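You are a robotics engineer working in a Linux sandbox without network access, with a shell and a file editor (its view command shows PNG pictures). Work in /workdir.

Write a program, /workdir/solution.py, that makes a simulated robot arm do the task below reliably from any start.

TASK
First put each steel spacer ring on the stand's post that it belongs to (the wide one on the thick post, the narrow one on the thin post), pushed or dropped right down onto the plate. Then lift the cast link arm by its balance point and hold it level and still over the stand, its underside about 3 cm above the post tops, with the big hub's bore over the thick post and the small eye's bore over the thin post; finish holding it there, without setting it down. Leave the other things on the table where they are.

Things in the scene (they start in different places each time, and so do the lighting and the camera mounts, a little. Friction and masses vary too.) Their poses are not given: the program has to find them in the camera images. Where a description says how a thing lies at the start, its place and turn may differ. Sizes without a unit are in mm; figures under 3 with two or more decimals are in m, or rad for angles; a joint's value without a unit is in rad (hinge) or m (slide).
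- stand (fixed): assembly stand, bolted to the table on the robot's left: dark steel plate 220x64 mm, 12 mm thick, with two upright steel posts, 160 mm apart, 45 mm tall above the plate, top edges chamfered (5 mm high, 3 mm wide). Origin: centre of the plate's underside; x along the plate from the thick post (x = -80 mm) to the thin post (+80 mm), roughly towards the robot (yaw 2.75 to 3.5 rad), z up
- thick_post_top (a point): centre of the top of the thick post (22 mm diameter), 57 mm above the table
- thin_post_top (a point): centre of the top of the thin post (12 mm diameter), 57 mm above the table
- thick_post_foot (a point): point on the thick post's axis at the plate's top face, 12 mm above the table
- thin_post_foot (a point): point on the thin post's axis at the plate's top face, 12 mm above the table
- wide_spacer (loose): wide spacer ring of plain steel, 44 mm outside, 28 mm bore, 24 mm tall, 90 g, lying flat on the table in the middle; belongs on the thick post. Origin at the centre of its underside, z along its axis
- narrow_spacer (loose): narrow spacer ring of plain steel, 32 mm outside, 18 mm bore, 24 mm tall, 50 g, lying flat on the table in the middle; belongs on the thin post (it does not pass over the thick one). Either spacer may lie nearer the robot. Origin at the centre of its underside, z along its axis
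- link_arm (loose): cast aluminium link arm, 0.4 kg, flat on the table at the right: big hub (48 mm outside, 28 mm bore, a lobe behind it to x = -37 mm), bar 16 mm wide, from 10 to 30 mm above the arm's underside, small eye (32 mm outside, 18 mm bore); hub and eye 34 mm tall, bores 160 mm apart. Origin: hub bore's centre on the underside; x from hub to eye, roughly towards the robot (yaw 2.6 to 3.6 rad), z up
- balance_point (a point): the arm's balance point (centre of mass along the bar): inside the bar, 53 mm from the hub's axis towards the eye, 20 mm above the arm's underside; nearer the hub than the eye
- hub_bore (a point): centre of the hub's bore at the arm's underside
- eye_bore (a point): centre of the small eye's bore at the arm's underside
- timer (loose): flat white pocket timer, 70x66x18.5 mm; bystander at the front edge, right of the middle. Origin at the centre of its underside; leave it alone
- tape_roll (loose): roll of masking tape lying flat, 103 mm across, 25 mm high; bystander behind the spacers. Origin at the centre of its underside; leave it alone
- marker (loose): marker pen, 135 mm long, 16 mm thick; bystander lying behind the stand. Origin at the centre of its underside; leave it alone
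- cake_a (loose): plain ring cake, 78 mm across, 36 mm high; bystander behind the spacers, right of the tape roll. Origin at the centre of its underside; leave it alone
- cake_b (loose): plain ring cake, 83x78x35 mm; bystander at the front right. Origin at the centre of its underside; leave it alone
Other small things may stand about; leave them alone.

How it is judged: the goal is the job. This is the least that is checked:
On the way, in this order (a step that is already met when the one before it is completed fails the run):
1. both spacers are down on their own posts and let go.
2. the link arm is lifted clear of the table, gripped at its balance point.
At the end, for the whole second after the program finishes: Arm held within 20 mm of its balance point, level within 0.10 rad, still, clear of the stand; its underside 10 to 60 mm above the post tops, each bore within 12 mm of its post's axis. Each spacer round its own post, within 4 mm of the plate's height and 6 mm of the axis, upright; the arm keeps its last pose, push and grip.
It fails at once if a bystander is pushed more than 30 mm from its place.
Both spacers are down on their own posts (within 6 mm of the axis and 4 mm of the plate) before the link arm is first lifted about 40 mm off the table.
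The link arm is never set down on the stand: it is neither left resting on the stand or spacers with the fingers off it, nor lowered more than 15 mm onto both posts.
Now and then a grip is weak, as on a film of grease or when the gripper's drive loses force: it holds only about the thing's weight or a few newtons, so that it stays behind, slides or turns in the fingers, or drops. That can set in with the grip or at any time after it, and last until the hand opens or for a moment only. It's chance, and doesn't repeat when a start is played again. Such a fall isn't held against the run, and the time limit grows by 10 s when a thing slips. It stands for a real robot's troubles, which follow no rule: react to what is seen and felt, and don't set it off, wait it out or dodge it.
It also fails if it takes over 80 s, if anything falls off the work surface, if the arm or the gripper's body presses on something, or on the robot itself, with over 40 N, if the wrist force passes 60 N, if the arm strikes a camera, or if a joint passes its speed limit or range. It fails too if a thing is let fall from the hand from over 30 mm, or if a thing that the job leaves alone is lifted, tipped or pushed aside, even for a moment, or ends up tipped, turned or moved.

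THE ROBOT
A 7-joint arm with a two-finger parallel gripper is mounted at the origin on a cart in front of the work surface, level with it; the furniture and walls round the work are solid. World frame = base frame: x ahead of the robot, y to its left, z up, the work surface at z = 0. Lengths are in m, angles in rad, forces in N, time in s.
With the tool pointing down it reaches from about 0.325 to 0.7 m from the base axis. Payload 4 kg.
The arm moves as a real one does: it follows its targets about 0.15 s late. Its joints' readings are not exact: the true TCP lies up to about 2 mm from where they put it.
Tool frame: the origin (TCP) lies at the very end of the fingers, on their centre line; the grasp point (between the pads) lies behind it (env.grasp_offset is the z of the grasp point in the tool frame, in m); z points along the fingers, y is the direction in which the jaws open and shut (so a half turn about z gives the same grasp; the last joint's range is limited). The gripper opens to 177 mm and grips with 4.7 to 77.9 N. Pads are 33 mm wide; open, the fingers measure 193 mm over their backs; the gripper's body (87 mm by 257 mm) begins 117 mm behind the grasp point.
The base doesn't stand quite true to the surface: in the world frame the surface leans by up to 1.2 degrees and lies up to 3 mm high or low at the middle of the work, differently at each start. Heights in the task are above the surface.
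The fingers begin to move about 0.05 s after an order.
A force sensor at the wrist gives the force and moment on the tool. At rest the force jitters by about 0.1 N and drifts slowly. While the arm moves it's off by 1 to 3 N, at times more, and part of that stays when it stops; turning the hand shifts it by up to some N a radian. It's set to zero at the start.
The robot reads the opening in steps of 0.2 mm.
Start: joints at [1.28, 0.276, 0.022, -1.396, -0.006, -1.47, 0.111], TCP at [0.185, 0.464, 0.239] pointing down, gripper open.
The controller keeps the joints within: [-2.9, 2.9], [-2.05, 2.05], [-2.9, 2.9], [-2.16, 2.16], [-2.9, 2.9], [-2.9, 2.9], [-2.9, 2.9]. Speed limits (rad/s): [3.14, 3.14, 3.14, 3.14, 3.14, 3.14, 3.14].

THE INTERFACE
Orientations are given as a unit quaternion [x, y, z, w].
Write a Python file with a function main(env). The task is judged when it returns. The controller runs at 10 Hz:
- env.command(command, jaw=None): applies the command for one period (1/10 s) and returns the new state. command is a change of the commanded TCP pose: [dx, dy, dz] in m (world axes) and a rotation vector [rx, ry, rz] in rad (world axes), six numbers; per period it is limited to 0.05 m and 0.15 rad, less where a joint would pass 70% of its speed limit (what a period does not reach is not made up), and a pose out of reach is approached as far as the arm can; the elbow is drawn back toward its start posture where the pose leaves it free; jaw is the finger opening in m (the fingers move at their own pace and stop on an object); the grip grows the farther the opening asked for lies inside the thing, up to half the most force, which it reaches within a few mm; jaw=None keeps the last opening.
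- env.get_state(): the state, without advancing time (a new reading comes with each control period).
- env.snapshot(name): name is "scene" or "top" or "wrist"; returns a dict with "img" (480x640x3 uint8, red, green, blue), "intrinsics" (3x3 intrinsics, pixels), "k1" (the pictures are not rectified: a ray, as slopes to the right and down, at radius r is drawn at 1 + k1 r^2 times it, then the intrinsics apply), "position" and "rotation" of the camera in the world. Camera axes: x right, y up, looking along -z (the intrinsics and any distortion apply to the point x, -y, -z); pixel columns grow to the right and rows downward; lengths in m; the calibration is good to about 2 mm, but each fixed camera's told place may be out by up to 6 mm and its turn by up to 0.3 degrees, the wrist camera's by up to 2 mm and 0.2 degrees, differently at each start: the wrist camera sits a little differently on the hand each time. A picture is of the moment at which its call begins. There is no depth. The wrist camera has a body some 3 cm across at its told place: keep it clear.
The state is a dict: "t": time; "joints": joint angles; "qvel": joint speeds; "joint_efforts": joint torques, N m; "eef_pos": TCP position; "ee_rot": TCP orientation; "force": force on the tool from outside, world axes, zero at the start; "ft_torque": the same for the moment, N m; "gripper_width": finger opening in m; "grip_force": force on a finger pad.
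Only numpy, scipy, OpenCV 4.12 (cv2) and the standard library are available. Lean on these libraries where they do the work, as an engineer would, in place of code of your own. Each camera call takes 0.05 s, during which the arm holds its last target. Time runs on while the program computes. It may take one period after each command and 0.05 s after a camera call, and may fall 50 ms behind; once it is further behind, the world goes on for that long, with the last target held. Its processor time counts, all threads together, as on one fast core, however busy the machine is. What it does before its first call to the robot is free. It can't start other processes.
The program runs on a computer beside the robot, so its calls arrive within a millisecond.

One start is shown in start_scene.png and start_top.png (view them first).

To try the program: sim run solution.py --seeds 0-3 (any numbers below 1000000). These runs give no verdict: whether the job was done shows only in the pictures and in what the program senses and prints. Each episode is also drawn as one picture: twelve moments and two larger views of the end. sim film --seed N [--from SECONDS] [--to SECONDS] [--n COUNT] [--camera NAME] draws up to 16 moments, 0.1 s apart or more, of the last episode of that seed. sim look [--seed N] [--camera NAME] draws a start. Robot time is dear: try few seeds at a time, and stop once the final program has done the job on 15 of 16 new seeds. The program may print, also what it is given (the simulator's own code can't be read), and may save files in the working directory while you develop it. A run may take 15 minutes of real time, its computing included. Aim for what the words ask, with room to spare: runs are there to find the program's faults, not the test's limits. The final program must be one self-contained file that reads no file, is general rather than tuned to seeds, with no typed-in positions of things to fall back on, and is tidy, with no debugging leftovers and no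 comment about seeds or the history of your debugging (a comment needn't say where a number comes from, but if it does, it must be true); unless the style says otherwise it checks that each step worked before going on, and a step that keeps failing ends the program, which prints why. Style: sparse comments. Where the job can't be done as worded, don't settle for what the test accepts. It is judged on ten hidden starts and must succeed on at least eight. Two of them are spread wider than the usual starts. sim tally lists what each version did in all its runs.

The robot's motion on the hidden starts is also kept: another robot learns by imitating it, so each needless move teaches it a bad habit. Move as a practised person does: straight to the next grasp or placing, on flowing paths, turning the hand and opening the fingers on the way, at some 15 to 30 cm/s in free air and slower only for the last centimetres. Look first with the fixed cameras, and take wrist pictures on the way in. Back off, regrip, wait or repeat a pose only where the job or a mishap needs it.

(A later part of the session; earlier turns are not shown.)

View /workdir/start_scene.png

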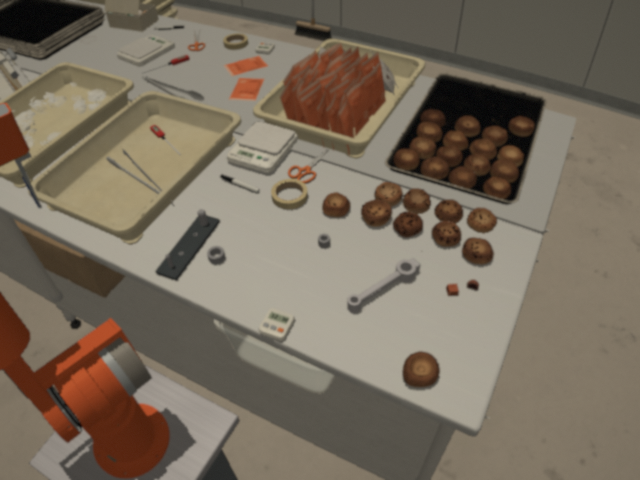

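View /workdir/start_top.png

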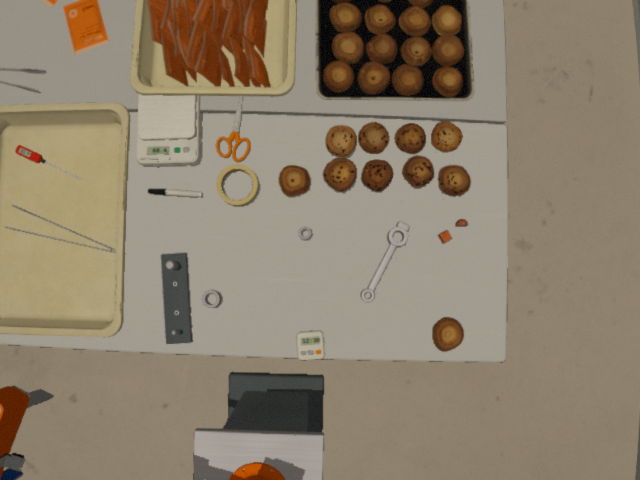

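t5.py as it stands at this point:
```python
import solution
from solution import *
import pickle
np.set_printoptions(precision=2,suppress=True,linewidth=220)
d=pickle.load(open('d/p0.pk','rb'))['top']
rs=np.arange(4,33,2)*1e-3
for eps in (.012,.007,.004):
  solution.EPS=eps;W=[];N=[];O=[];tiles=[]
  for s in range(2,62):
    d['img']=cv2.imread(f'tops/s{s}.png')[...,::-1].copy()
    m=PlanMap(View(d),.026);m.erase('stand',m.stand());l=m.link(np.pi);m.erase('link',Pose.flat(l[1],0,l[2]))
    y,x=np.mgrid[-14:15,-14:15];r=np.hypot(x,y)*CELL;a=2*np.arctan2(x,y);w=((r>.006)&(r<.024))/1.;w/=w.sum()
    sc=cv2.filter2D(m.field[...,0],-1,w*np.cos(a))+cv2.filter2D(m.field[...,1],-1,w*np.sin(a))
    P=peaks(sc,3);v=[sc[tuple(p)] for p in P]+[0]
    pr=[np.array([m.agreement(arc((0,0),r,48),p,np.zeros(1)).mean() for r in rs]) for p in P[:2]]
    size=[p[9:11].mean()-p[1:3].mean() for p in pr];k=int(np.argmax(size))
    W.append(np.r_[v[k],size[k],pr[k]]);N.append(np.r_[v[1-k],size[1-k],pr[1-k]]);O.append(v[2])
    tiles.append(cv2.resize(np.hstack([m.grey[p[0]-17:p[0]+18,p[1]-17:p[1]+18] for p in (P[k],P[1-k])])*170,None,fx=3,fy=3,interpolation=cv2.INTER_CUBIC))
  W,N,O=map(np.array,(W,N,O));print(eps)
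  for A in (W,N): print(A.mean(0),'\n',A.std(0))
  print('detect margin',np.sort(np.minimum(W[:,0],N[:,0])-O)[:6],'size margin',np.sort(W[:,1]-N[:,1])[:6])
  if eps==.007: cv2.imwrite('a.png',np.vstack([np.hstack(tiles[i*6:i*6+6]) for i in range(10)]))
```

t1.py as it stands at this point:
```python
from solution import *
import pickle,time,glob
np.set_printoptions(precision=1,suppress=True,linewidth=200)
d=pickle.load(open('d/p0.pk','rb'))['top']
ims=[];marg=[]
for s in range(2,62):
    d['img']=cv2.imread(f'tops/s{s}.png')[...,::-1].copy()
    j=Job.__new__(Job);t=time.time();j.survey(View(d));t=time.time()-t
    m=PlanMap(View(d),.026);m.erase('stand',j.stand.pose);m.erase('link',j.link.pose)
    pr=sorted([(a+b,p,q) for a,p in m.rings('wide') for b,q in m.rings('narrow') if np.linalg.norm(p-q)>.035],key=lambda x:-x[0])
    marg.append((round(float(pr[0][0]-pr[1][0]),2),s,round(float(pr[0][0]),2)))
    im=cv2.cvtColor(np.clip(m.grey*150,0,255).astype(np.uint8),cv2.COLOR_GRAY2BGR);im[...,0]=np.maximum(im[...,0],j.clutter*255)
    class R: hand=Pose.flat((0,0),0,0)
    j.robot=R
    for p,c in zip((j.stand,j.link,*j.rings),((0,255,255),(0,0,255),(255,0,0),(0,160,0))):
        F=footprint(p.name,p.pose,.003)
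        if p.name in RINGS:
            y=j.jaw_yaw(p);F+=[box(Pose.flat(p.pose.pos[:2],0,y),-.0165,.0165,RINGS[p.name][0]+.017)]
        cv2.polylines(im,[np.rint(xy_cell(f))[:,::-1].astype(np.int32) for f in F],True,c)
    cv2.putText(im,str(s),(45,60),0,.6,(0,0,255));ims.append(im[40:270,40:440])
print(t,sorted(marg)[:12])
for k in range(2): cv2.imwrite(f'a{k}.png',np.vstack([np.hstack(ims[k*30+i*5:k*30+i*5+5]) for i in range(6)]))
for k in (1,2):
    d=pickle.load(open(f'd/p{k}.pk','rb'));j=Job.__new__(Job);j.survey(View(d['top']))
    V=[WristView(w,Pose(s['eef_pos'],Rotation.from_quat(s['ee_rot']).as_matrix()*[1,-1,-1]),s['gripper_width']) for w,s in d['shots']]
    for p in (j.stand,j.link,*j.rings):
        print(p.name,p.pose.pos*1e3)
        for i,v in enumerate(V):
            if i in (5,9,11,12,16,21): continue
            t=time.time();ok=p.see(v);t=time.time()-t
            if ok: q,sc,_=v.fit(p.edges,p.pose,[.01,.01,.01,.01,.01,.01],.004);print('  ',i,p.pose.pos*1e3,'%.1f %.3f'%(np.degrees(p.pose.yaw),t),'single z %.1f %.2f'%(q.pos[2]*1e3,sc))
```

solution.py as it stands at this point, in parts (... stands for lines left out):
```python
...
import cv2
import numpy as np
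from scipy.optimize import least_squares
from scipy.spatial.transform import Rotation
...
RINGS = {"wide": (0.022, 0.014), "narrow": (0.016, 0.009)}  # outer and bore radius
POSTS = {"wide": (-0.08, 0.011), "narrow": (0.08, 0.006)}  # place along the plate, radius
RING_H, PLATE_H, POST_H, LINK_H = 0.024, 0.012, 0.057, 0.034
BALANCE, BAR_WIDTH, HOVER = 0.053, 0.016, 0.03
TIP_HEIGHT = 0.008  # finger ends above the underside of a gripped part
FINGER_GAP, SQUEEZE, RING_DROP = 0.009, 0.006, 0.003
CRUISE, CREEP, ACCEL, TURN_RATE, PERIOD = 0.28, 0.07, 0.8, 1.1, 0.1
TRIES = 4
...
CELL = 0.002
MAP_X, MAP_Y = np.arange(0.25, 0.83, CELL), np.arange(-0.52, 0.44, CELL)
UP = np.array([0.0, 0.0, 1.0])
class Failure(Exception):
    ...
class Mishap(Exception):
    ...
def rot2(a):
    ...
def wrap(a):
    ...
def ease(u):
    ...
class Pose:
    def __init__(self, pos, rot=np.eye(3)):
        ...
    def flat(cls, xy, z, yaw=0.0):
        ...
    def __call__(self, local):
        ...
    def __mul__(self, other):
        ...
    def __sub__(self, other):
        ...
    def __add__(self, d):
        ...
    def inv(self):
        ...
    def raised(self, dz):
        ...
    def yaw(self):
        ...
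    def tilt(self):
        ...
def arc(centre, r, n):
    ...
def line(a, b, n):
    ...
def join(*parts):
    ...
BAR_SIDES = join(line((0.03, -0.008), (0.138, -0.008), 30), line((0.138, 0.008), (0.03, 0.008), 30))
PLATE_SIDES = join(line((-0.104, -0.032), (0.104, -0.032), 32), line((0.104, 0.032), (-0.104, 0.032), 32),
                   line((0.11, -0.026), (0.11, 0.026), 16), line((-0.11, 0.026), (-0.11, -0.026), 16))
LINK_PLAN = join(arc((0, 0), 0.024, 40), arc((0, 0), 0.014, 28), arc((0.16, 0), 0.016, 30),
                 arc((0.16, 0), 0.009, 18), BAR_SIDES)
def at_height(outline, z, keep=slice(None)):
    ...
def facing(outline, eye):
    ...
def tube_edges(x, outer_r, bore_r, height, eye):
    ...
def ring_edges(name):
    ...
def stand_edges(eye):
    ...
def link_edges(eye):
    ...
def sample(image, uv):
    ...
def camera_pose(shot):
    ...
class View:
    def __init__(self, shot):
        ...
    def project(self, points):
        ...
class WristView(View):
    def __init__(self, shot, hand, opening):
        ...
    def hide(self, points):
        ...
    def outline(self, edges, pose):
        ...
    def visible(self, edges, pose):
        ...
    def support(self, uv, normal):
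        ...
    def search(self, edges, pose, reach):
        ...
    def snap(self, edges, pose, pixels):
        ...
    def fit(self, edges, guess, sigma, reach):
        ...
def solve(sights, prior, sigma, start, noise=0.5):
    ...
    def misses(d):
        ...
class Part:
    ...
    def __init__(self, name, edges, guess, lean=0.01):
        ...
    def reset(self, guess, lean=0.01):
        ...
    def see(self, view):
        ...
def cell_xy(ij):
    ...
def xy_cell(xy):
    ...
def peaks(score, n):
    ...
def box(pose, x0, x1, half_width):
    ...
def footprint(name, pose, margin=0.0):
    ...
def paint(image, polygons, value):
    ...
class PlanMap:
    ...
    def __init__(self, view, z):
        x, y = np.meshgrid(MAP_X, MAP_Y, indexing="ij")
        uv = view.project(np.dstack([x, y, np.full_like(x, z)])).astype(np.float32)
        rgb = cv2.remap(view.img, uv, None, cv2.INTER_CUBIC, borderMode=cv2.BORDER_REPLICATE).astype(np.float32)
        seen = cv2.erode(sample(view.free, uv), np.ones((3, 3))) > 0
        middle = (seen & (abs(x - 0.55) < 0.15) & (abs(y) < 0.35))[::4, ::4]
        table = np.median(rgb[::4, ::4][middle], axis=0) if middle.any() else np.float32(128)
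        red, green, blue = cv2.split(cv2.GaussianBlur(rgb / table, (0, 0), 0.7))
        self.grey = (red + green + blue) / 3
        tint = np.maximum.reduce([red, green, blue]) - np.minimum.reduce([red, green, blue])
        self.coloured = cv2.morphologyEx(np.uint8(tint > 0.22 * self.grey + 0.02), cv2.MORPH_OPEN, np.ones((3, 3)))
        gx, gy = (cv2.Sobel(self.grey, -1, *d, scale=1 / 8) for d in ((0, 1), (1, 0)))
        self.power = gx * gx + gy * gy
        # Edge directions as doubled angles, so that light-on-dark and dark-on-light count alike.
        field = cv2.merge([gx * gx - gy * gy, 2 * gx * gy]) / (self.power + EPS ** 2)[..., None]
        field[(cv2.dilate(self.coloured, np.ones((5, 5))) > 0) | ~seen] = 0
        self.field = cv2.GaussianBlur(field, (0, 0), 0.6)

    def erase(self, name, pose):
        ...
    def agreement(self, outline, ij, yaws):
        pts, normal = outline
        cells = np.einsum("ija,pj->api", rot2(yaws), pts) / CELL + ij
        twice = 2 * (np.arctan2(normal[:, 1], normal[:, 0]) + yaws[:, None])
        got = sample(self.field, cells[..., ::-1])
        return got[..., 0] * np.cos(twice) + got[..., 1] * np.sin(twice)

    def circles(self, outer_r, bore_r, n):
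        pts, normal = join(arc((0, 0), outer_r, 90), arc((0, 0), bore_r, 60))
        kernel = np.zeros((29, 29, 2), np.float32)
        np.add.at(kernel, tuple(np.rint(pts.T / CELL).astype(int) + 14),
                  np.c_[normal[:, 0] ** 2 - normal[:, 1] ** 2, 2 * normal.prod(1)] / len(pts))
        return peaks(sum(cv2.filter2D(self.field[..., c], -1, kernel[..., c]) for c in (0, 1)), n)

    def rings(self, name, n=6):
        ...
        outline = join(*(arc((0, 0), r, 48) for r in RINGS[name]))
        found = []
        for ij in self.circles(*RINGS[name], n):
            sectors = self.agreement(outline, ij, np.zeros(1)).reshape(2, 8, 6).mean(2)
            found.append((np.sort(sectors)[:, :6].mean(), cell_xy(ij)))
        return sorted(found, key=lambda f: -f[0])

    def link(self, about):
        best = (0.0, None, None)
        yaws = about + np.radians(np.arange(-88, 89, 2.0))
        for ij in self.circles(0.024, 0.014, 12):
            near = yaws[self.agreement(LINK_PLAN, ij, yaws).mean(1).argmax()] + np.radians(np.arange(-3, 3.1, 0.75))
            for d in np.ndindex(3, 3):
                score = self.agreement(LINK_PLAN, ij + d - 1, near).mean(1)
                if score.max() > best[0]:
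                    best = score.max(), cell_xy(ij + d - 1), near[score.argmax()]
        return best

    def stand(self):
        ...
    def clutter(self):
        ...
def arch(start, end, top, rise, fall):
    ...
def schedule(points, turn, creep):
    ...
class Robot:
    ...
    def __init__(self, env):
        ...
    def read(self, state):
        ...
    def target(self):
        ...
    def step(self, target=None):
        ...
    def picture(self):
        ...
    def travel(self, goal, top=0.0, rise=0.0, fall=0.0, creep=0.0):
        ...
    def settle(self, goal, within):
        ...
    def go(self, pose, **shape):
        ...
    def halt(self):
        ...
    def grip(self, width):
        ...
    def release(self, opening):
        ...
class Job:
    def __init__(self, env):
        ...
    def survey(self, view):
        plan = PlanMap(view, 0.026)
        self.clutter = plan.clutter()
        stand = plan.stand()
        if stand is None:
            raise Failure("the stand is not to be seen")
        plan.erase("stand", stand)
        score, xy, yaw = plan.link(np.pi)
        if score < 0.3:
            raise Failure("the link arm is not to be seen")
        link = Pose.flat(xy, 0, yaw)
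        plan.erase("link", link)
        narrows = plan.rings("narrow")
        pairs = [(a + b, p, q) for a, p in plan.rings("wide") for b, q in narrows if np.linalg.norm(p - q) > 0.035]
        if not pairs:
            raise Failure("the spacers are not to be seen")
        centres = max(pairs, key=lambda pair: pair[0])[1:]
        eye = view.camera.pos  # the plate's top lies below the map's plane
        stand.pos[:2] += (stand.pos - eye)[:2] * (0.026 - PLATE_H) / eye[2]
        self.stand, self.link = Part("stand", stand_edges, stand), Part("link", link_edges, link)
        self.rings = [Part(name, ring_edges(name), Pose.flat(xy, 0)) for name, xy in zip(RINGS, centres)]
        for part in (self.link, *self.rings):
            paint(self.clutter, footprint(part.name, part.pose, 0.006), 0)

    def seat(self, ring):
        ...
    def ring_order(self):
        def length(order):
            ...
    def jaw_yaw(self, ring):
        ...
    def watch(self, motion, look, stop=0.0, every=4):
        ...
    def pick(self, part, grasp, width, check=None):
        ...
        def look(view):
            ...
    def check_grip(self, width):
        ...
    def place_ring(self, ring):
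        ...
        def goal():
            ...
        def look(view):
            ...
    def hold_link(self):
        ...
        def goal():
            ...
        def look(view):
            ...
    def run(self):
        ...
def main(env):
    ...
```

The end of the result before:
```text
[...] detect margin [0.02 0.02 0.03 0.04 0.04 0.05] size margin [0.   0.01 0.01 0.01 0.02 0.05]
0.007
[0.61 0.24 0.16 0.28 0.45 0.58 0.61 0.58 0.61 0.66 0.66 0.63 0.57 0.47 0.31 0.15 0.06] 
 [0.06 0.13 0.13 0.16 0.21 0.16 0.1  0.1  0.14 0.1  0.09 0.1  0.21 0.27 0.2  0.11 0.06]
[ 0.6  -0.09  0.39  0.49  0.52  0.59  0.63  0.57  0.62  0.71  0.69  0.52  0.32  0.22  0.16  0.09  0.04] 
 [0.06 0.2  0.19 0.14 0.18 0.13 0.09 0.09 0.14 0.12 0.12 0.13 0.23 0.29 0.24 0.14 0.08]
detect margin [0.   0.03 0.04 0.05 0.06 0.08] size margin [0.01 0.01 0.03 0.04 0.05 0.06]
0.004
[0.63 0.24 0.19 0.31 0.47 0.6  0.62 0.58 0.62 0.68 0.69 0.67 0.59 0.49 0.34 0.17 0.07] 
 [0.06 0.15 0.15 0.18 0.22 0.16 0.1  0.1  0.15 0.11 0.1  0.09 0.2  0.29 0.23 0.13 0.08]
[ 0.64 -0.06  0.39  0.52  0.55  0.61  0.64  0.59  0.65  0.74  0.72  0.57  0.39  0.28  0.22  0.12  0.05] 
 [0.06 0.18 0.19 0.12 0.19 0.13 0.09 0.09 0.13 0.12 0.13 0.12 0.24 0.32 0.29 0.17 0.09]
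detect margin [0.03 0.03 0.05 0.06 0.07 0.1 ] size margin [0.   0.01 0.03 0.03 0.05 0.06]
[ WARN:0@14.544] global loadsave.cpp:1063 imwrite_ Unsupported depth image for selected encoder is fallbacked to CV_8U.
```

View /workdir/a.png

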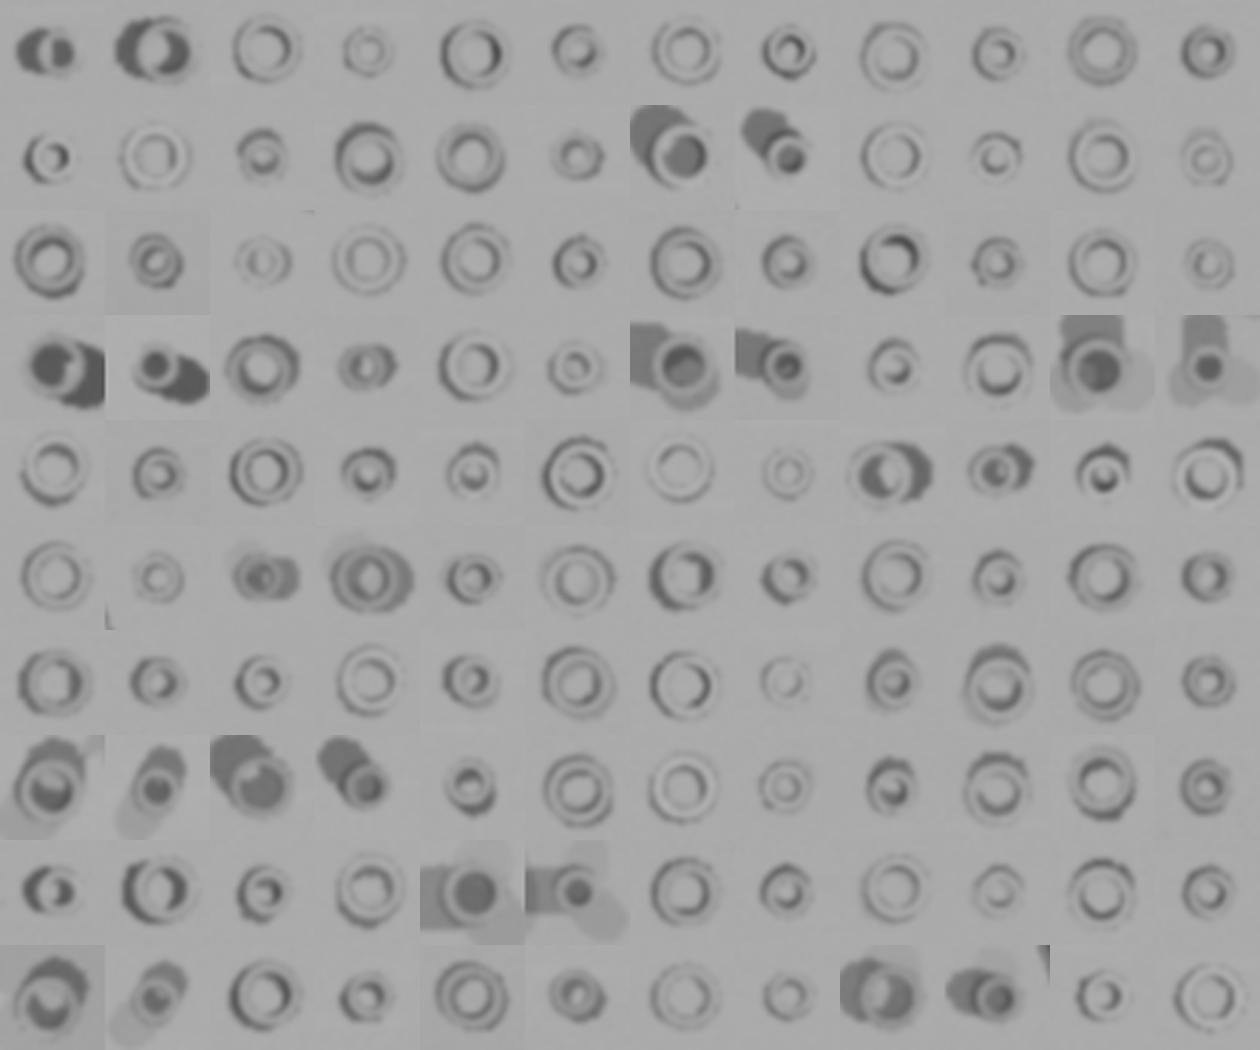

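```bash
cd /workdir; cat > t5.py <<'E'
import solution
from solution import *
import pickle
np.set_printoptions(precision=2,suppress=True,linewidth=220)
d=pickle.load(open('d/p0.pk','rb'))['top']
for eps in (.012,.007,.004):
  solution.EPS=eps;F=[];D=[];tiles=[]
  for s in range(2,62):
    d['img']=cv2.imread(f'tops/s{s}.png')[...,::-1].copy()
    m=PlanMap(View(d),.026);m.erase('stand',m.stand());l=m.link(np.pi);m.erase('link',Pose.flat(l[1],0,l[2]))
    y,x=np.mgrid[-16:17,-16:17];r=np.hypot(x,y)*CELL;a=2*np.arctan2(x,y);w=((r>.005)&(r<.024))/1.;w/=w.sum()
    sc=cv2.filter2D(m.field[...,0],-1,w*np.cos(a))+cv2.filter2D(m.field[...,1],-1,w*np.sin(a))
    mag=cv2.filter2D(np.linalg.norm(m.field,axis=2),-1,w)
    dd=[]
    for lam in (0,.5,1):
        s2=sc-lam*(mag-sc);Q=peaks(s2+1,3);v=[s2[tuple(p)] for p in Q];dd+=[v[1],v[2]]
        if lam==.5:P=Q
    D.append(dd);f=[]
    for p in P[:2]:
        sl=np.s_[p[0]-16:p[0]+17,p[1]-16:p[1]+17];rad=(m.field[sl][...,0]*np.cos(a)+m.field[sl][...,1]*np.sin(a)).clip(0)*(r<.032);pw=np.sqrt(m.power[sl])*rad
        f.append([(rad*r).sum()/rad.sum()*1e3,(pw*r).sum()/pw.sum()*1e3,rad.sum()/10,np.exp((pw/(r+.002)*np.log(r+.001)).sum()/(pw/(r+.002)).sum())*1e3])
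    k=int(f[1][1]>f[0][1]);F.append(np.subtract(f[k],f[1-k]))
    tiles.append(cv2.resize(np.hstack([m.grey[p[0]-17:p[0]+18,p[1]-17:p[1]+18] for p in (P[k],P[1-k])])*170,None,fx=3,fy=3,interpolation=cv2.INTER_CUBIC))
  F=np.array(F);D=np.array(D);print(eps,'size mean',F.mean(0),'sd',F.std(0),'min',F.min(0),'det min true',D[:,::2].min(0),'max false',D[:,1::2].max(0),(D[:,::2]-D[:,1::2]).min(0))
  if eps==.007: cv2.imwrite('a.png',np.vstack([np.hstack(tiles[i*6:i*6+6]) for i in range(10)]).astype(np.uint8))
E
python3 t5.py
```

View /workdir/a.png

```text
0.012 size mean [ 3.65  4.02 13.49  4.56] sd [0.54 0.56 3.52 1.03] min [ 1.82  2.04  5.87 -0.16] det min true [0.37 0.29 0.23] max false [0.41 0.3  0.28] [0.02 0.06 0.04]
0.007 size mean [ 3.41  3.96 14.74  4.48] sd [0.53 0.53 3.48 0.95] min [1.69 2.04 7.11 0.47] det min true [0.4  0.32 0.21] max false [0.43 0.32 0.29] [0.   0.05 0.04]
0.004 size mean [ 3.08  3.94 15.09  4.38] sd [0.54 0.53 3.58 0.91] min [1.47 1.98 7.45 0.42] det min true [0.45 0.32 0.19] max false [0.45 0.33 0.31] [0.03 0.05 0.03]
```

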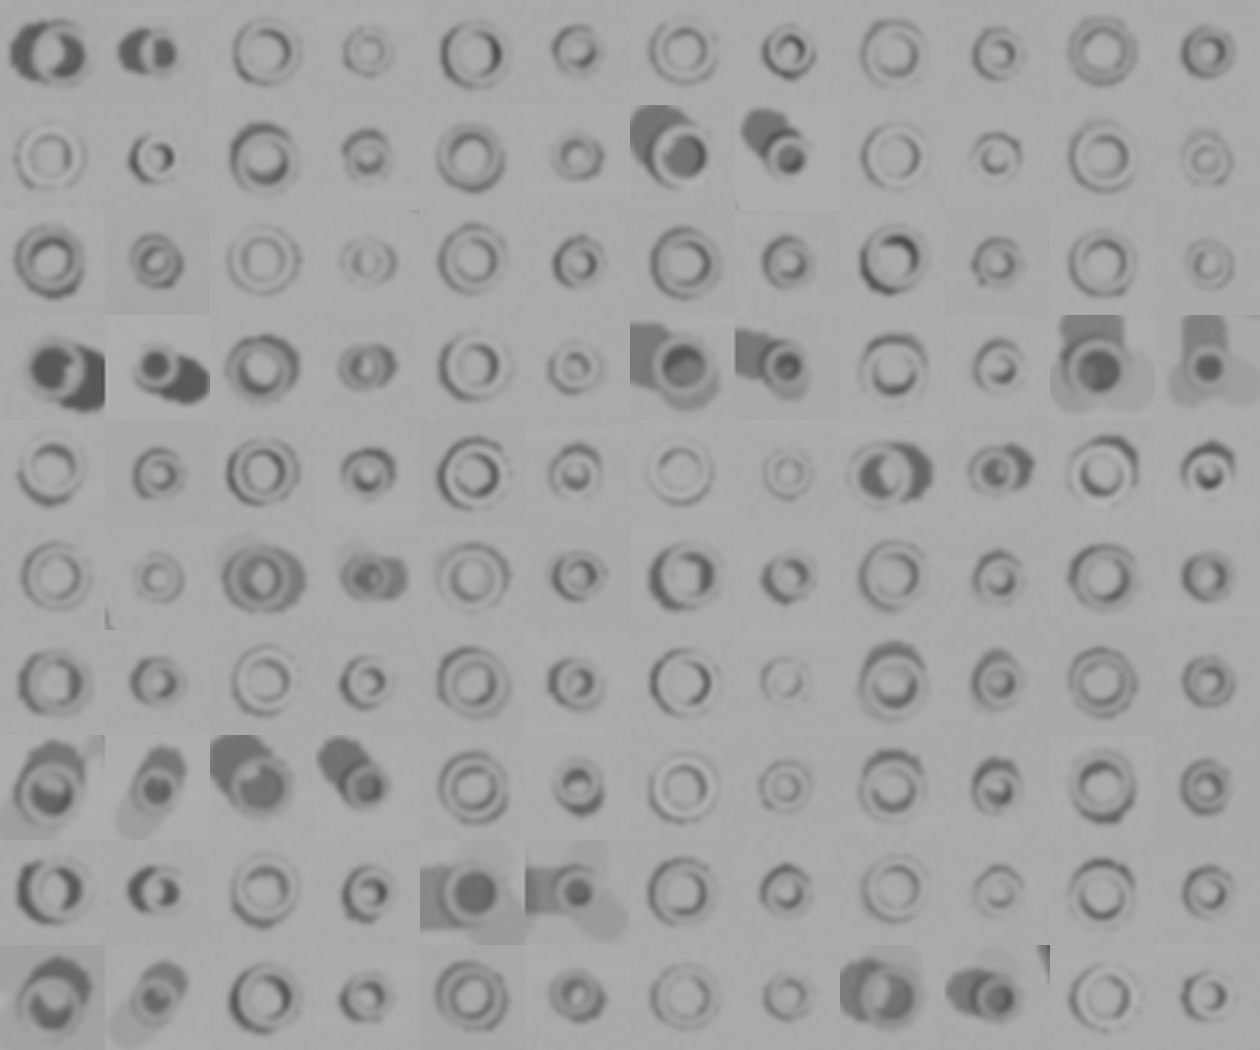

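```bash
cd /workdir; python3 - <<'E'
s=open('solution.py').read()
s=s.replace("(self.power + EPS ** 2)","(self.power + 0.009 ** 2)").replace("EPS=0.012\n","")
a=s.index("    def circles(");b=s.index("    def link(self")
s=s[:a]+'''    def rings(self, n):
        """The n roundest spots within reach, best first: each one's centre and the mean radius of its edges."""
        x, y = np.mgrid[-16:17, -16:17] * CELL
        r, twice = np.hypot(x, y), 2 * np.arctan2(y, x)
        radial = np.dstack([np.cos(twice), np.sin(twice)])
        band = ((r > 0.005) & (r < 0.024)) / 400
        score = 1.5 * sum(cv2.filter2D(self.field[..., c], -1, band * radial[..., c]) for c in (0, 1))
        score -= 0.5 * cv2.filter2D(np.linalg.norm(self.field, axis=2), -1, band)
        score[(np.hypot(MAP_X[:, None], MAP_Y) > 0.77) | (MAP_X[:, None] < 0.33)] = 0
        found = []
        for ij in peaks(score, n):
            uv = (np.dstack([x, y]) / CELL + ij)[..., ::-1]
            weight = (sample(self.field, uv) * radial).sum(2).clip(0) * np.sqrt(sample(self.power, uv)) * (r < 0.032)
            found.append((cell_xy(ij), np.average(r, weights=weight + 1e-9)))
        return found

'''+s[b:]
s=s.replace('''        for ij in self.circles(0.024, 0.014, 12):
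''','''        for xy, _ in self.rings(12):
            ij = xy_cell(xy)
''').replace("for d in np.ndindex(3, 3):","for d in np.ndindex(5, 5):").replace("ij + d - 1","ij + d - 2")
a=s.index("        narrows = plan");b=s.index("        eye = view.camera.pos")
s=s[:a]+'''        centres = [xy for xy, _ in sorted(plan.rings(2), key=lambda ring: -ring[1])]
        if len(centres) < 2:
            raise Failure("the spacers are not to be seen")
'''+s[b:]
open('solution.py','w').write(s)
s=open('t1.py').read()
a=s.index("    pr=sorted");b=s.index("    im=cv2.cvtColor")
s=s[:a]+"    import solution;pk=solution.peaks;solution.peaks=lambda sc,n:(marg.append((np.diff([-sc[tuple(p)] for p in pk(sc,3)]+[0])[1].round(2).item(),s,pk(sc,3)[-1].tolist(),round(float(m0),2))),pk(sc,n))[1];m0=PlanMap.link.__name__ and 0;m.rings(2);solution.peaks=pk\n"+s[b:]
s=s[:s.index("for k in (1,2):")]
open('t1.py','w').write(s)
E
python3 t1.py
cat > harness.txt <<'E'

import pickle, os, time, traceback
LOG=[]
class Env:
    def __init__(s,e): s.e=e; s.n=0; s.hook=None
    def get_state(s): return s.e.get_state()
    def command(s,d,jaw=None):
        if s.hook: jaw=s.hook(jaw)
        st=s.e.command(d,jaw); LOG.append(('cmd',np.array(d),jaw,st,JOB[0].robot.target.pos.copy() if JOB else None)); return st
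    def snapshot(s,n):
        o=s.e.snapshot(n); LOG.append(('shot',n,o,s.e.get_state())); return o
JOB=[]
_run=Job.run
def run(self): JOB.append(self); _run(self)
Job.run=run
_fit=WristView.fit
def fit(self,edges,guess,sigma,reach):
    r=_fit(self,edges,guess,sigma,reach); h=self.hand.inv()*r[0]
    LOG.append(('fit',edges.__name__,r[0].pos,r[0].rot,r[1],h.pos,self.outline(edges,r[0])[1],self.K,self.camera.pos)); return r
WristView.fit=fit
_see=Part.see
def see(self,v):
    r=_see(self,v); LOG.append(('see',self.name,r,self.pose.pos.copy())); return r
Part.see=see
_main=main
def main(env):
    E=Env(env)
    #HOOK
    try: _main(E)
    except Exception: traceback.print_exc(file=__import__('sys').stdout)
    st=env.get_state(); f=f'/workdir/d/r{len(os.listdir("/workdir/d"))}.pk'
    print(f,'t %.1f'%st['t'],'grip %.0f'%st['grip_force'],'w %.4f'%st['gripper_width'],st['force'].round(1))
    pickle.dump(LOG,open(f,'wb'))
E
cat > dev.sh <<'E'
cat solution.py harness.txt > dev.py; sim run dev.py --seeds $1
E
cat > show.py <<'E'
import pickle,sys,cv2,numpy as np
from scipy.spatial.transform import Rotation as R
np.set_printoptions(precision=1,suppress=True,linewidth=200)
L=pickle.load(open(f'd/r{sys.argv[1]}.pk','rb'));t0,t1=(map(float,sys.argv[2:4]) if len(sys.argv)>3 else (0,999))
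ims=[];t=0;prev=None;cams=[]
for e in L:
    if e[0]=='cmd': t=e[3]['t']
    if e[0]=='shot' and e[1]=='wrist' and t0<=t<=t1:
        im=e[2]['img'][:370,:,::-1].copy();cv2.putText(im,'%.2f'%t,(5,20),0,.7,(0,0,255),2);ims.append(im);cams.append(e[2]['position'])
    if not t0<=t<=t1: continue
    if e[0]=='cmd':
        s=e[3];M=R.from_quat(s['ee_rot']).as_matrix()
        if 'q' not in sys.argv: print('%.2f'%t,s['eef_pos']*1e3,'v%3.0f'%(np.linalg.norm(e[1][:3])*1e3),'yaw %.2f'%np.arctan2(M[1,0],M[0,0]),'w %.1f g %.1f'%(s['gripper_width']*1e3,s['grip_force']),s['force'],s['ft_torque']*100)
    if e[0]=='fit':
        print('%.2f'%t,'      fit',e[1],e[2]*1e3,np.degrees(R.from_matrix(e[3]).as_euler('xyz')),'%.2f'%e[4],'hand',e[5]*1e3)
        for im,c in zip(ims,cams):
            if np.allclose(c,e[8]):
                for u in e[6]: cv2.circle(im,tuple(np.clip(np.rint(u),-9,999).astype(int).tolist()),0,(0,0,255) if e[4]>.5 else (255,0,255))
    if e[0]=='see' and e[2]: print('        see',e[1],e[3]*1e3)
ims=ims[-24:]
while len(ims)%4: ims.append(ims[0]*0)
if ims: cv2.imwrite('a.png',cv2.resize(np.vstack([np.hstack(ims[i:i+4]) for i in range(0,len(ims),4)]),None,fx=.78,fy=.78,interpolation=cv2.INTER_AREA))
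E
sh dev.sh 2; python3 show.py 3
```

View /workdir/a.png

```text
0.13114237785339355 [(0.06, 52, [125, 267], 0.0), (0.12, 41, [63, 215], 0.0), (0.14, 8, [70, 214], 0.0), (0.14, 11, [127, 238], 0.0), (0.15, 15, [72, 209], 0.0), (0.15, 30, [125, 196], 0.0), (0.16, 12, [75, 220], 0.0), (0.18, 20, [221, 183], 0.0), (0.18, 56, [245, 288], 0.0), (0.19, 31, [75, 218], 0.0), (0.19, 44, [119, 217], 0.0), (0.2, 25, [196, 293], 0.0)]
seed 2: ran (12.06 s, 0.11 s of it while the program computed)
  peaks (forces smoothed over 0.04 s; joint_speed as a share of its limit): {'wrist_N': 5.22, 'joint_speed': 0.2}
  printed:
    Stopped: it slipped out of the fingers
    /workdir/d/r3.pk t 10.8 grip 0 w 0.0396 [-0.1 -0.1 -1.3]
seed 2 drawn, picture: /workdir/pics/film_4_2.png
1 run
0.31 [182.9 464.6 234.8] v  4 yaw 1.19 w 173.1 g 0.0 [-0.1 -0.2 -0.7] [-0.9 -0.5 -1.6]
0.41 [183.5 462.8 234.5] v 12 yaw 1.20 w 155.8 g 0.0 [-2.2  1.3 -1.1] [11.6 18.6 -1. ]
0.51 [190.6 454.8 233.6] v 20 yaw 1.20 w 136.1 g 0.0 [-0.2  0.  -0.5] [6.  4.3 1.1]
0.61 [201. 441. 231.] v 26 yaw 1.19 w 116.0 g 0.0 [-0.8  0.7 -0.8] [ 5.1  4.5 -0.2]
0.76 [219.6 415.1 225.5] v 28 yaw 1.17 w 86.0 g 0.0 [ 1.  -0.9 -0.6] [-5.2 -6.7  0.2]
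0.86 [229.3 400.6 220.9] v 28 yaw 1.16 w 66.1 g 0.0 [-0.9  1.  -0.2] [11.1 20.  -0.2]
0.96 [244.7 379.  215.5] v 28 yaw 1.13 w 52.2 g 0.0 [-0.2  0.1  0.9] [-1.3  0.6  0.5]
1.06 [259.9 357.  209.8] v 28 yaw 1.10 w 50.3 g 0.0 [-0.5 -0.6  0. ] [-0.9  0.3 -1.1]
1.21 [281.6 326.3 202.8] v 28 yaw 1.05 w 50.1 g 0.0 [-0.4 -1.4  0. ] [-7.6 -8.5 -0.8]
1.21       fit stand_edges [508.8 186.1   0.1] [ -0.3   0.1 161.3] 0.90 hand [ -39.7 -299.5 -209.5]
        see stand [508.8 186.1   0.1]
1.31 [290.6 312.3 197.6] v 28 yaw 1.02 w 50.1 g 0.0 [-2.   0.5 -1. ] [12.4 15.6  0.1]
1.41 [305.3 291.2 192.1] v 28 yaw 0.98 w 50.1 g 0.0 [ 0.5 -1.7 -1.8] [-1.6 -0.4 -0.8]
1.51 [320.5 269.3 186.7] v 28 yaw 0.93 w 50.1 g 0.0 [ 0.3 -0.2 -1.6] [-0.1  0.9 -0.6]
1.66 [341.3 238.  181. ] v 28 yaw 0.86 w 50.1 g 0.0 [-0.3 -1.5 -0.2] [-9.8 -2.8 -1.2]
1.66       fit stand_edges [507.4 188.2   4. ] [ -0.1   0.  161.3] 0.85 hand [  46.6 -198.7 -182.4]
        see stand [507.5 188.1   3.7]
1.76 [350.9 224.  175.9] v 28 yaw 0.83 w 50.1 g 0.0 [-1.8  1.4 -0.5] [27.8 22.  -0.8]
1.86 [367.  202.8 170.4] v 28 yaw 0.78 w 50.1 g 0.0 [-0.1 -0.6 -1. ] [-2.2  1.6 -1.1]
1.96 [381.7 180.5 164.1] v 28 yaw 0.72 w 50.1 g 0.0 [-0.9 -0.3  0.1] [ 0.5 -1.2 -0.9]
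2.11 [398.6 148.7 155.6] v 28 yaw 0.65 w 50.1 g 0.0 [ 0.3 -2.3 -0.6] [-15.2  -4.4  -1.1]
2.11       fit stand_edges [507.7 189.    4.4] [ -0.5  -0.2 161.2] 0.88 hand [ 100.3  -76.9 -159.7]
        see stand [507.5 188.8   4.5]
2.21 [410.  134.2 150.5] v 28 yaw 0.61 w 50.1 g 0.0 [-0.7  1.6 -1. ] [ 5.   2.9 -1.1]
2.31 [426.1 113.1 145.1] v 28 yaw 0.56 w 50.1 g 0.0 [ 0.4  0.1 -0.6] [-1.  -0.6 -0.7]
2.41 [441.2  91.3 139.3] v 28 yaw 0.52 w 50.1 g 0.0 [-1.1  0.8 -0.4] [-0.  -1.3 -1.1]
2.56 [459.3  61.3 132.1] v 28 yaw 0.46 w 50.1 g 0.0 [-0.7 -0.4  0.7] [-0.9  2.3  0.1]
2.56       fit <lambda> [557.4 -88.   -4.5] [0.1 0.1 0. ] 0.83 hand [  12.7 -213.2 -144.1]
        see narrow [557.4 -88.   -4.6]
2.66 [471.5  44.6 127.1] v 29 yaw 0.43 w 50.1 g 0.0 [-1.4 -0.1 -1.1] [-1.9 -1.2 -2. ]
2.76 [486.6  21.5 120.4] v 28 yaw 0.39 w 50.1 g 0.0 [-0.2  1.  -2.1] [-2.  -2.2  0.2]
2.86 [500.5  -1.4 113.4] v 23 yaw 0.36 w 50.1 g 0.0 [-0.8 -0.3 -1.1] [-3.1 -1.3  0.4]
3.01 [515.1 -28.7 106.4] v 22 yaw 0.33 w 50.1 g 0.0 [-1.  -0.6 -0.3] [-1.7  1.6 -0.9]
3.01       fit <lambda> [556.7 -86.2  -3.9] [ 0. -0. -0.] 0.79 hand [  22.6  -98.9 -117.7]
        see narrow [556.7 -85.   -0.3]
3.11 [526.5 -40.6 103.8] v 21 yaw 0.32 w 50.1 g 0.0 [-0.   0.9 -0.3] [ 6.8 -1.7  0.1]
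3.21 [538.5 -57.5  99.6] v 18 yaw 0.31 w 50.1 g 0.0 [-0.7 -1.4  0.1] [-4.  -0.5  0.1]
3.31 [547.5 -71.8  90.5] v 19 yaw 0.30 w 50.1 g 0.0 [ 0.2 -1.7  0.6] [-4.  -3.1 -0.9]
3.46 [555.1 -82.2  72.4] v 22 yaw 0.30 w 50.1 g 0.0 [-0.8 -0.5  0.4] [-4.2  2.6  0.1]
3.46       fit <lambda> [555.8 -84.2  -4.1] [-0.2 -0.3 -0. ] 0.80 hand [  3.9 -14.3 -94.7]
        see narrow [556.7 -83.5   1.5]
3.56 [560.6 -84.1  57.2] v 16 yaw 0.30 w 50.1 g 0.0 [ 0.9  0.1 -0.6] [-3.3 -7.8 -0.4]
3.66 [560.8 -84.1  40.8] v  9 yaw 0.30 w 50.1 g 0.0 [-0.8 -1.  -1.5] [-2.4  0.7 -0.7]
3.76 [560.7 -83.2  28.9] v  6 yaw 0.30 w 50.1 g 0.0 [-0.9 -0.3 -0.6] [-2.5 -0.5 -0.5]
3.86 [560.4 -81.5  20.7] v  4 yaw 0.30 w 50.1 g 0.0 [-0.1  0.2 -0.1] [ 7.7 -2.7 -0.5]
3.96 [559.1 -82.5  15.9] v  1 yaw 0.30 w 50.1 g 0.0 [-0.3 -0.4 -0.8] [-2.7  0.2 -0.4]
4.06 [557.7 -83.5  13.4] v  1 yaw 0.30 w 50.1 g 0.0 [ 0.3 -0.6 -1.1] [-2.  -1.  -0.7]
4.16 [556.1 -84.3  11.3] v  0 yaw 0.30 w 50.1 g 0.0 [-0.9 -0.5 -0.5] [-1.6 -2.1 -0.3]
4.26 [555.5 -84.6  11. ] v  1 yaw 0.30 w 45.6 g 0.0 [-0.3 -0.6 -0.2] [-2.1 -1.9 -1.4]
4.36 [555.8 -84.6  11.4] v  1 yaw 0.30 w 30.6 g 39.2 [-0.4 -0.7 -0.8] [-2.6  0.4 -1. ]
4.46 [556.  -84.2  11.7] v  4 yaw 0.30 w 30.6 g 38.9 [-0.5 -0.1 -0.9] [-2.2  0.4  0.6]
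4.56 [556.9 -84.   14.7] v 12 yaw 0.30 w 30.6 g 38.9 [ 1.1 -0.3 -1.4] [ -2.8 -13.7  -0.2]
4.66 [553.5 -83.3  23.1] v 20 yaw 0.30 w 30.6 g 38.9 [-0.7 -0.6 -1.8] [-1.9  1.4 -1.6]
4.76 [554.  -82.3  40.2] v 25 yaw 0.30 w 30.6 g 38.9 [ 0.1 -0.3 -1.5] [-0.2 -2.5 -1.1]
4.91 [554.3 -78.   67.5] v 21 yaw 0.30 w 30.6 g 38.9 [-0.  -1.3 -1.8] [-3.6 -4.4 -2. ]
4.91       fit <lambda> [554.9 -81.7  30.5] [ 0.1  0.1 17.1] 0.83 hand [ 1.   0.3 -9.9]
5.01 [550.  -71.9  82.3] v 21 yaw 0.29 w 30.6 g 38.9 [-0.5 -3.2 -1.8] [-24.1   0.6  -0.5]
5.11 [547.2 -56.   96.5] v 25 yaw 0.30 w 30.6 g 38.9 [ 1.5 -2.3 -1.8] [ -8.2 -20.2   0.3]
5.21 [540.1 -35.5 104.8] v 28 yaw 0.30 w 30.6 g 38.9 [-0.2 -1.7 -1.6] [-7.3 -2.4 -0.2]
5.36 [524.8  -2.7 108.1] v 28 yaw 0.30 w 30.6 g 38.9 [-0.5 -0.6 -1.4] [-6.7 -1.5 -1.3]
5.36       fit <lambda> [541.1 -34.8  95. ] [-0.1 -0.5 17. ] 0.82 hand [ 1.   0.4 -9.9]
5.36       fit stand_edges [508.1 193.8   0.3] [ -0.5   0.5 161.1] 0.90 hand [  35.5  228.9 -104.3]
        see stand [508.  189.8   6.3]
5.46 [517.   14.7 108.5] v 28 yaw 0.30 w 30.6 g 38.9 [-0.7 -3.2 -1.2] [-24.3  -2.2  -1.3]
5.56 [507.1  40.9 108.6] v 28 yaw 0.30 w 30.6 g 38.9 [-1.7  0.3 -0.5] [-2.6 -0.8 -2.3]
5.66 [496.3  68.4 108.1] v 28 yaw 0.30 w 30.6 g 38.9 [-1.   0.1 -1.9] [ 5.6  2.  -0.5]
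5.81 [482.6 100.3 107.1] v 28 yaw 0.30 w 30.6 g 38.9 [-0.1 -0.8 -1.9] [-7.  -3.2  0.8]
5.81       fit <lambda> [497.1  69.   98.4] [ 0.  -0.1 17.1] 0.85 hand [ 0.9  0.4 -9.9]
5.81       fit stand_edges [507.2 191.5   4.2] [ -0.2   0.2 161.3] 0.89 hand [  46.4  114.4 -104.2]
        see stand [507.  190.8   6.6]
5.91 [474.2 118.7 106.5] v 29 yaw 0.29 w 30.6 g 38.9 [ 0.1 -3.7 -0.5] [-17.6  -2.6  -0.4]
6.01 [463.6 145.1 106.2] v 28 yaw 0.30 w 30.6 g 38.9 [-0.7 -0.9 -1.4] [-2.8 -2.1 -0.4]
6.11 [452.3 172.1 105. ] v 23 yaw 0.30 w 30.6 g 38.9 [-1.1  1.  -0.6] [14.5  4.   0.5]
6.26 [440.5 198.9 100.9] v 15 yaw 0.30 w 30.6 g 38.9 [-0.5 -1.4 -0.6] [ 1.9  1.1 -0.4]
6.26       fit <lambda> [453.2 172.8  95.2] [ 0.1 -0.1 17.3] 0.78 hand [ 0.9  0.3 -9.9]
6.26       fit stand_edges [506.7 191.3   4.4] [ -0.4  -0.3 161.3] 0.95 hand [  57.5    2.  -100.8]
        see stand [506.7 191.3   5.7]
6.36 [436.5 209.4  96.3] v 10 yaw 0.31 w 30.6 g 38.9 [-1.1  1.1 -0.6] [8.3 1.2 0.3]
6.46 [433.4 214.6  87.5] v  7 yaw 0.31 w 30.6 g 38.9 [-0.7  0.4 -0.8] [ 3.7  3.  -1.4]
6.56 [432.3 215.8  78.9] v  7 yaw 0.31 w 30.6 g 38.9 [ 0.2 -0.6 -1.4] [0.8 0.1 0.4]
6.66 [431.9 216.1  70.9] v  7 yaw 0.30 w 30.6 g 38.9 [-0.9 -0.9 -1.5] [-0.1 -1.3 -0.8]
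6.76 [431.7 216.1  63.3] v  7 yaw 0.30 w 30.6 g 38.9 [ 0.5 -0.4 -1. ] [-0.6 -0.6 -0.1]
6.86 [431.4 216.2  56.1] v  7 yaw 0.30 w 30.6 g 38.9 [ 0.  -0.3 -0.6] [-0.5 -1.1 -0.9]
6.96 [430.7 216.6  49. ] v  7 yaw 0.30 w 30.6 g 38.9 [-0.3 -0.2 -0.8] [-1.  -0.9  0.4]
7.06 [430.2 216.6  41.9] v  7 yaw 0.30 w 30.6 g 38.9 [-0.4 -0.4 -1. ] [-0.9 -0.4 -1.8]
7.16 [429.9 216.3  35.2] v  4 yaw 0.30 w 30.6 g 38.9 [-0.1 -0.5 -0.8] [-3.1 -0.9 -1.1]
7.26 [429.7 216.   30.7] v  0 yaw 0.30 w 30.6 g 38.9 [-0.8 -0.7 -1.2] [-0.2 -1.5 -0.3]
7.36 [429.9 215.9  29.2] v  0 yaw 0.30 w 34.9 g 0.0 [-0.7 -0.2 -0.5] [-2.5 -1.2 -0.4]
7.46 [430.1 216.   28.9] v  0 yaw 0.30 w 42.8 g 0.0 [-0.5 -0.2 -0.5] [-0.2  0.2 -1.3]
7.56 [430.2 216.   28.9] v  4 yaw 0.30 w 43.9 g 0.0 [-0.6 -0.3 -0.3] [-1.8 -1.  -0.4]
7.66 [427.9 214.7  29.6] v 11 yaw 0.30 w 44.1 g 0.0 [-0.3 -0.8 -2.1] [-2.1  2.  -0. ]
7.76 [426.8 214.4  38.6] v 18 yaw 0.30 w 44.1 g 0.0 [-1.6 -0.5 -2. ] [-1.9  1.6 -0.6]
7.86 [429.2 216.4  54.1] v 17 yaw 0.30 w 44.1 g 0.0 [-1.  -0.5 -0.8] [ 4.8 -7.9 -1.6]
8.01 [432.1 215.6  74.2] v 16 yaw 0.30 w 44.1 g 0.0 [-1.   0.3 -0. ] [4.3 3.5 0. ]
8.11 [437.2 209.4  84.9] v 20 yaw 0.30 w 48.4 g 0.0 [-0.1  0.4  1. ] [ 5.8  4.2 -0.6]
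8.21 [447.5 196.9  94.4] v 26 yaw 0.30 w 59.9 g 0.0 [-1.4  0.3 -0.7] [ 6.3  2.  -1.6]
8.31 [461.8 178.5 102.1] v 27 yaw 0.30 w 61.8 g 0.0 [-0.8  0.6 -0.4] [ 3.   1.6 -1.6]
8.46 [481.7 148.5 105.3] v 27 yaw 0.30 w 62.1 g 0.0 [ 1.2 -2.5 -0.2] [-17.1  -3.9  -1.7]
8.56 [493.2 134.5 105.4] v 27 yaw 0.30 w 62.1 g 0.0 [-0.6  0.9 -1.3] [12.4  4.8 -1.7]
8.66 [509.7 113.6 105.6] v 27 yaw 0.30 w 62.1 g 0.0 [ 0.2  0.1 -1.1] [-0.9  0.2  0.3]
8.76 [526.2  91.8 105.6] v 27 yaw 0.30 w 62.1 g 0.0 [ 0.3 -0.1 -1.1] [1.2 0.2 0.8]
8.91 [545.9  59.4 105.8] v 27 yaw 0.29 w 62.1 g 0.0 [-0.8 -2.7  0.2] [-23.3  -1.4  -0.9]
8.91       fit <lambda> [635.  -59.7  -3.5] [ 0. -0. -0.] 0.88 hand [  58.4 -176.8 -109.9]
        see wide [635.  -59.7  -3.5]
9.01 [558.2  46.4 105.3] v 26 yaw 0.30 w 62.1 g 0.0 [-2.   1.6  0. ] [16.1  1.7  0.4]
9.11 [574.4  26.  104.2] v 27 yaw 0.30 w 62.1 g 0.0 [-0.4 -1.  -0.5] [-2.3 -5.2 -1.2]
9.21 [589.5   4.8 102.8] v 27 yaw 0.30 w 62.1 g 0.0 [ 0.4 -0.4 -1.9] [-1.8 -0.9 -1.6]
9.36 [607.5 -25.6  99.5] v 22 yaw 0.30 w 62.1 g 0.0 [-0.3 -2.4  1.1] [-26.3   0.4  -1.4]
9.36       fit <lambda> [633.9 -57.7  -2.7] [-0.3 -0.2 -0. ] 0.82 hand [  23.6  -73.  -105.6]
        see wide [634.2 -56.5   1.2]
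9.46 [617.1 -36.4  93.9] v 15 yaw 0.30 w 62.1 g 0.0 [ 0.3 -0.7  0.3] [-4.6 -0.7 -0. ]
9.56 [626.2 -46.   84.3] v 18 yaw 0.30 w 62.1 g 0.0 [ 0.1 -1.1  0.4] [-3.7 -0.1 -1.5]
9.66 [632.1 -53.7  69.6] v 21 yaw 0.30 w 62.1 g 0.0 [ 0.2 -1.1 -0.7] [-2.7  1.3 -0.2]
9.76 [636.7 -57.6  52.3] v 16 yaw 0.30 w 62.1 g 0.0 [-0.5 -1.3 -1.1] [-3.3 -3.6 -1.2]
9.86 [637.2 -57.6  35.3] v  9 yaw 0.30 w 62.1 g 0.0 [-0.2 -0.6 -1.7] [-2.3 -0.4 -1. ]
9.96 [637.1 -56.5  23.3] v  7 yaw 0.30 w 62.1 g 0.0 [-0.4 -1.4 -0.7] [-3.1 -2.7 -1.1]
10.06 [636.2 -54.2  14.8] v  4 yaw 0.30 w 62.1 g 0.0 [-0.2  0.8 -0.2] [11.5 -2.  -1. ]
10.16 [635.  -54.7   9.7] v  1 yaw 0.30 w 62.1 g 0.0 [-0.5 -0.4 -1. ] [ 0.1 -0.5 -0.8]
10.26 [634.2 -55.4   7.8] v  1 yaw 0.30 w 57.6 g 0.0 [-0.4 -0.9 -0.3] [ 0.5 -2.  -0.4]
10.36 [633.6 -56.1   6.9] v  0 yaw 0.30 w 43.4 g 39.1 [-0.4 -0.4  0.6] [ 7.1  4.5 -0.4]
10.46 [633.6 -56.2   6.8] v  5 yaw 0.30 w 43.4 g 39.0 [-0.5  0.7  5.7] [35.7  4.1 -0.2]
10.56 [632.9 -56.7   7.5] v 11 yaw 0.30 w 42.6 g 16.5 [ 0.7 -0.7 -2.7] [ -3.8 -13.4  -2. ]
10.66 [629.1 -57.1  15.5] v 19 yaw 0.30 w 42.8 g 5.3 [-0.1 -0.5 -3.2] [-1.9  0.5  0.7]
10.76 [630.5 -56.4  33.2] v 24 yaw 0.30 w 39.6 g 0.0 [-0.1 -0.1 -1.3] [-1.9 -2.1 -1.3]
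```

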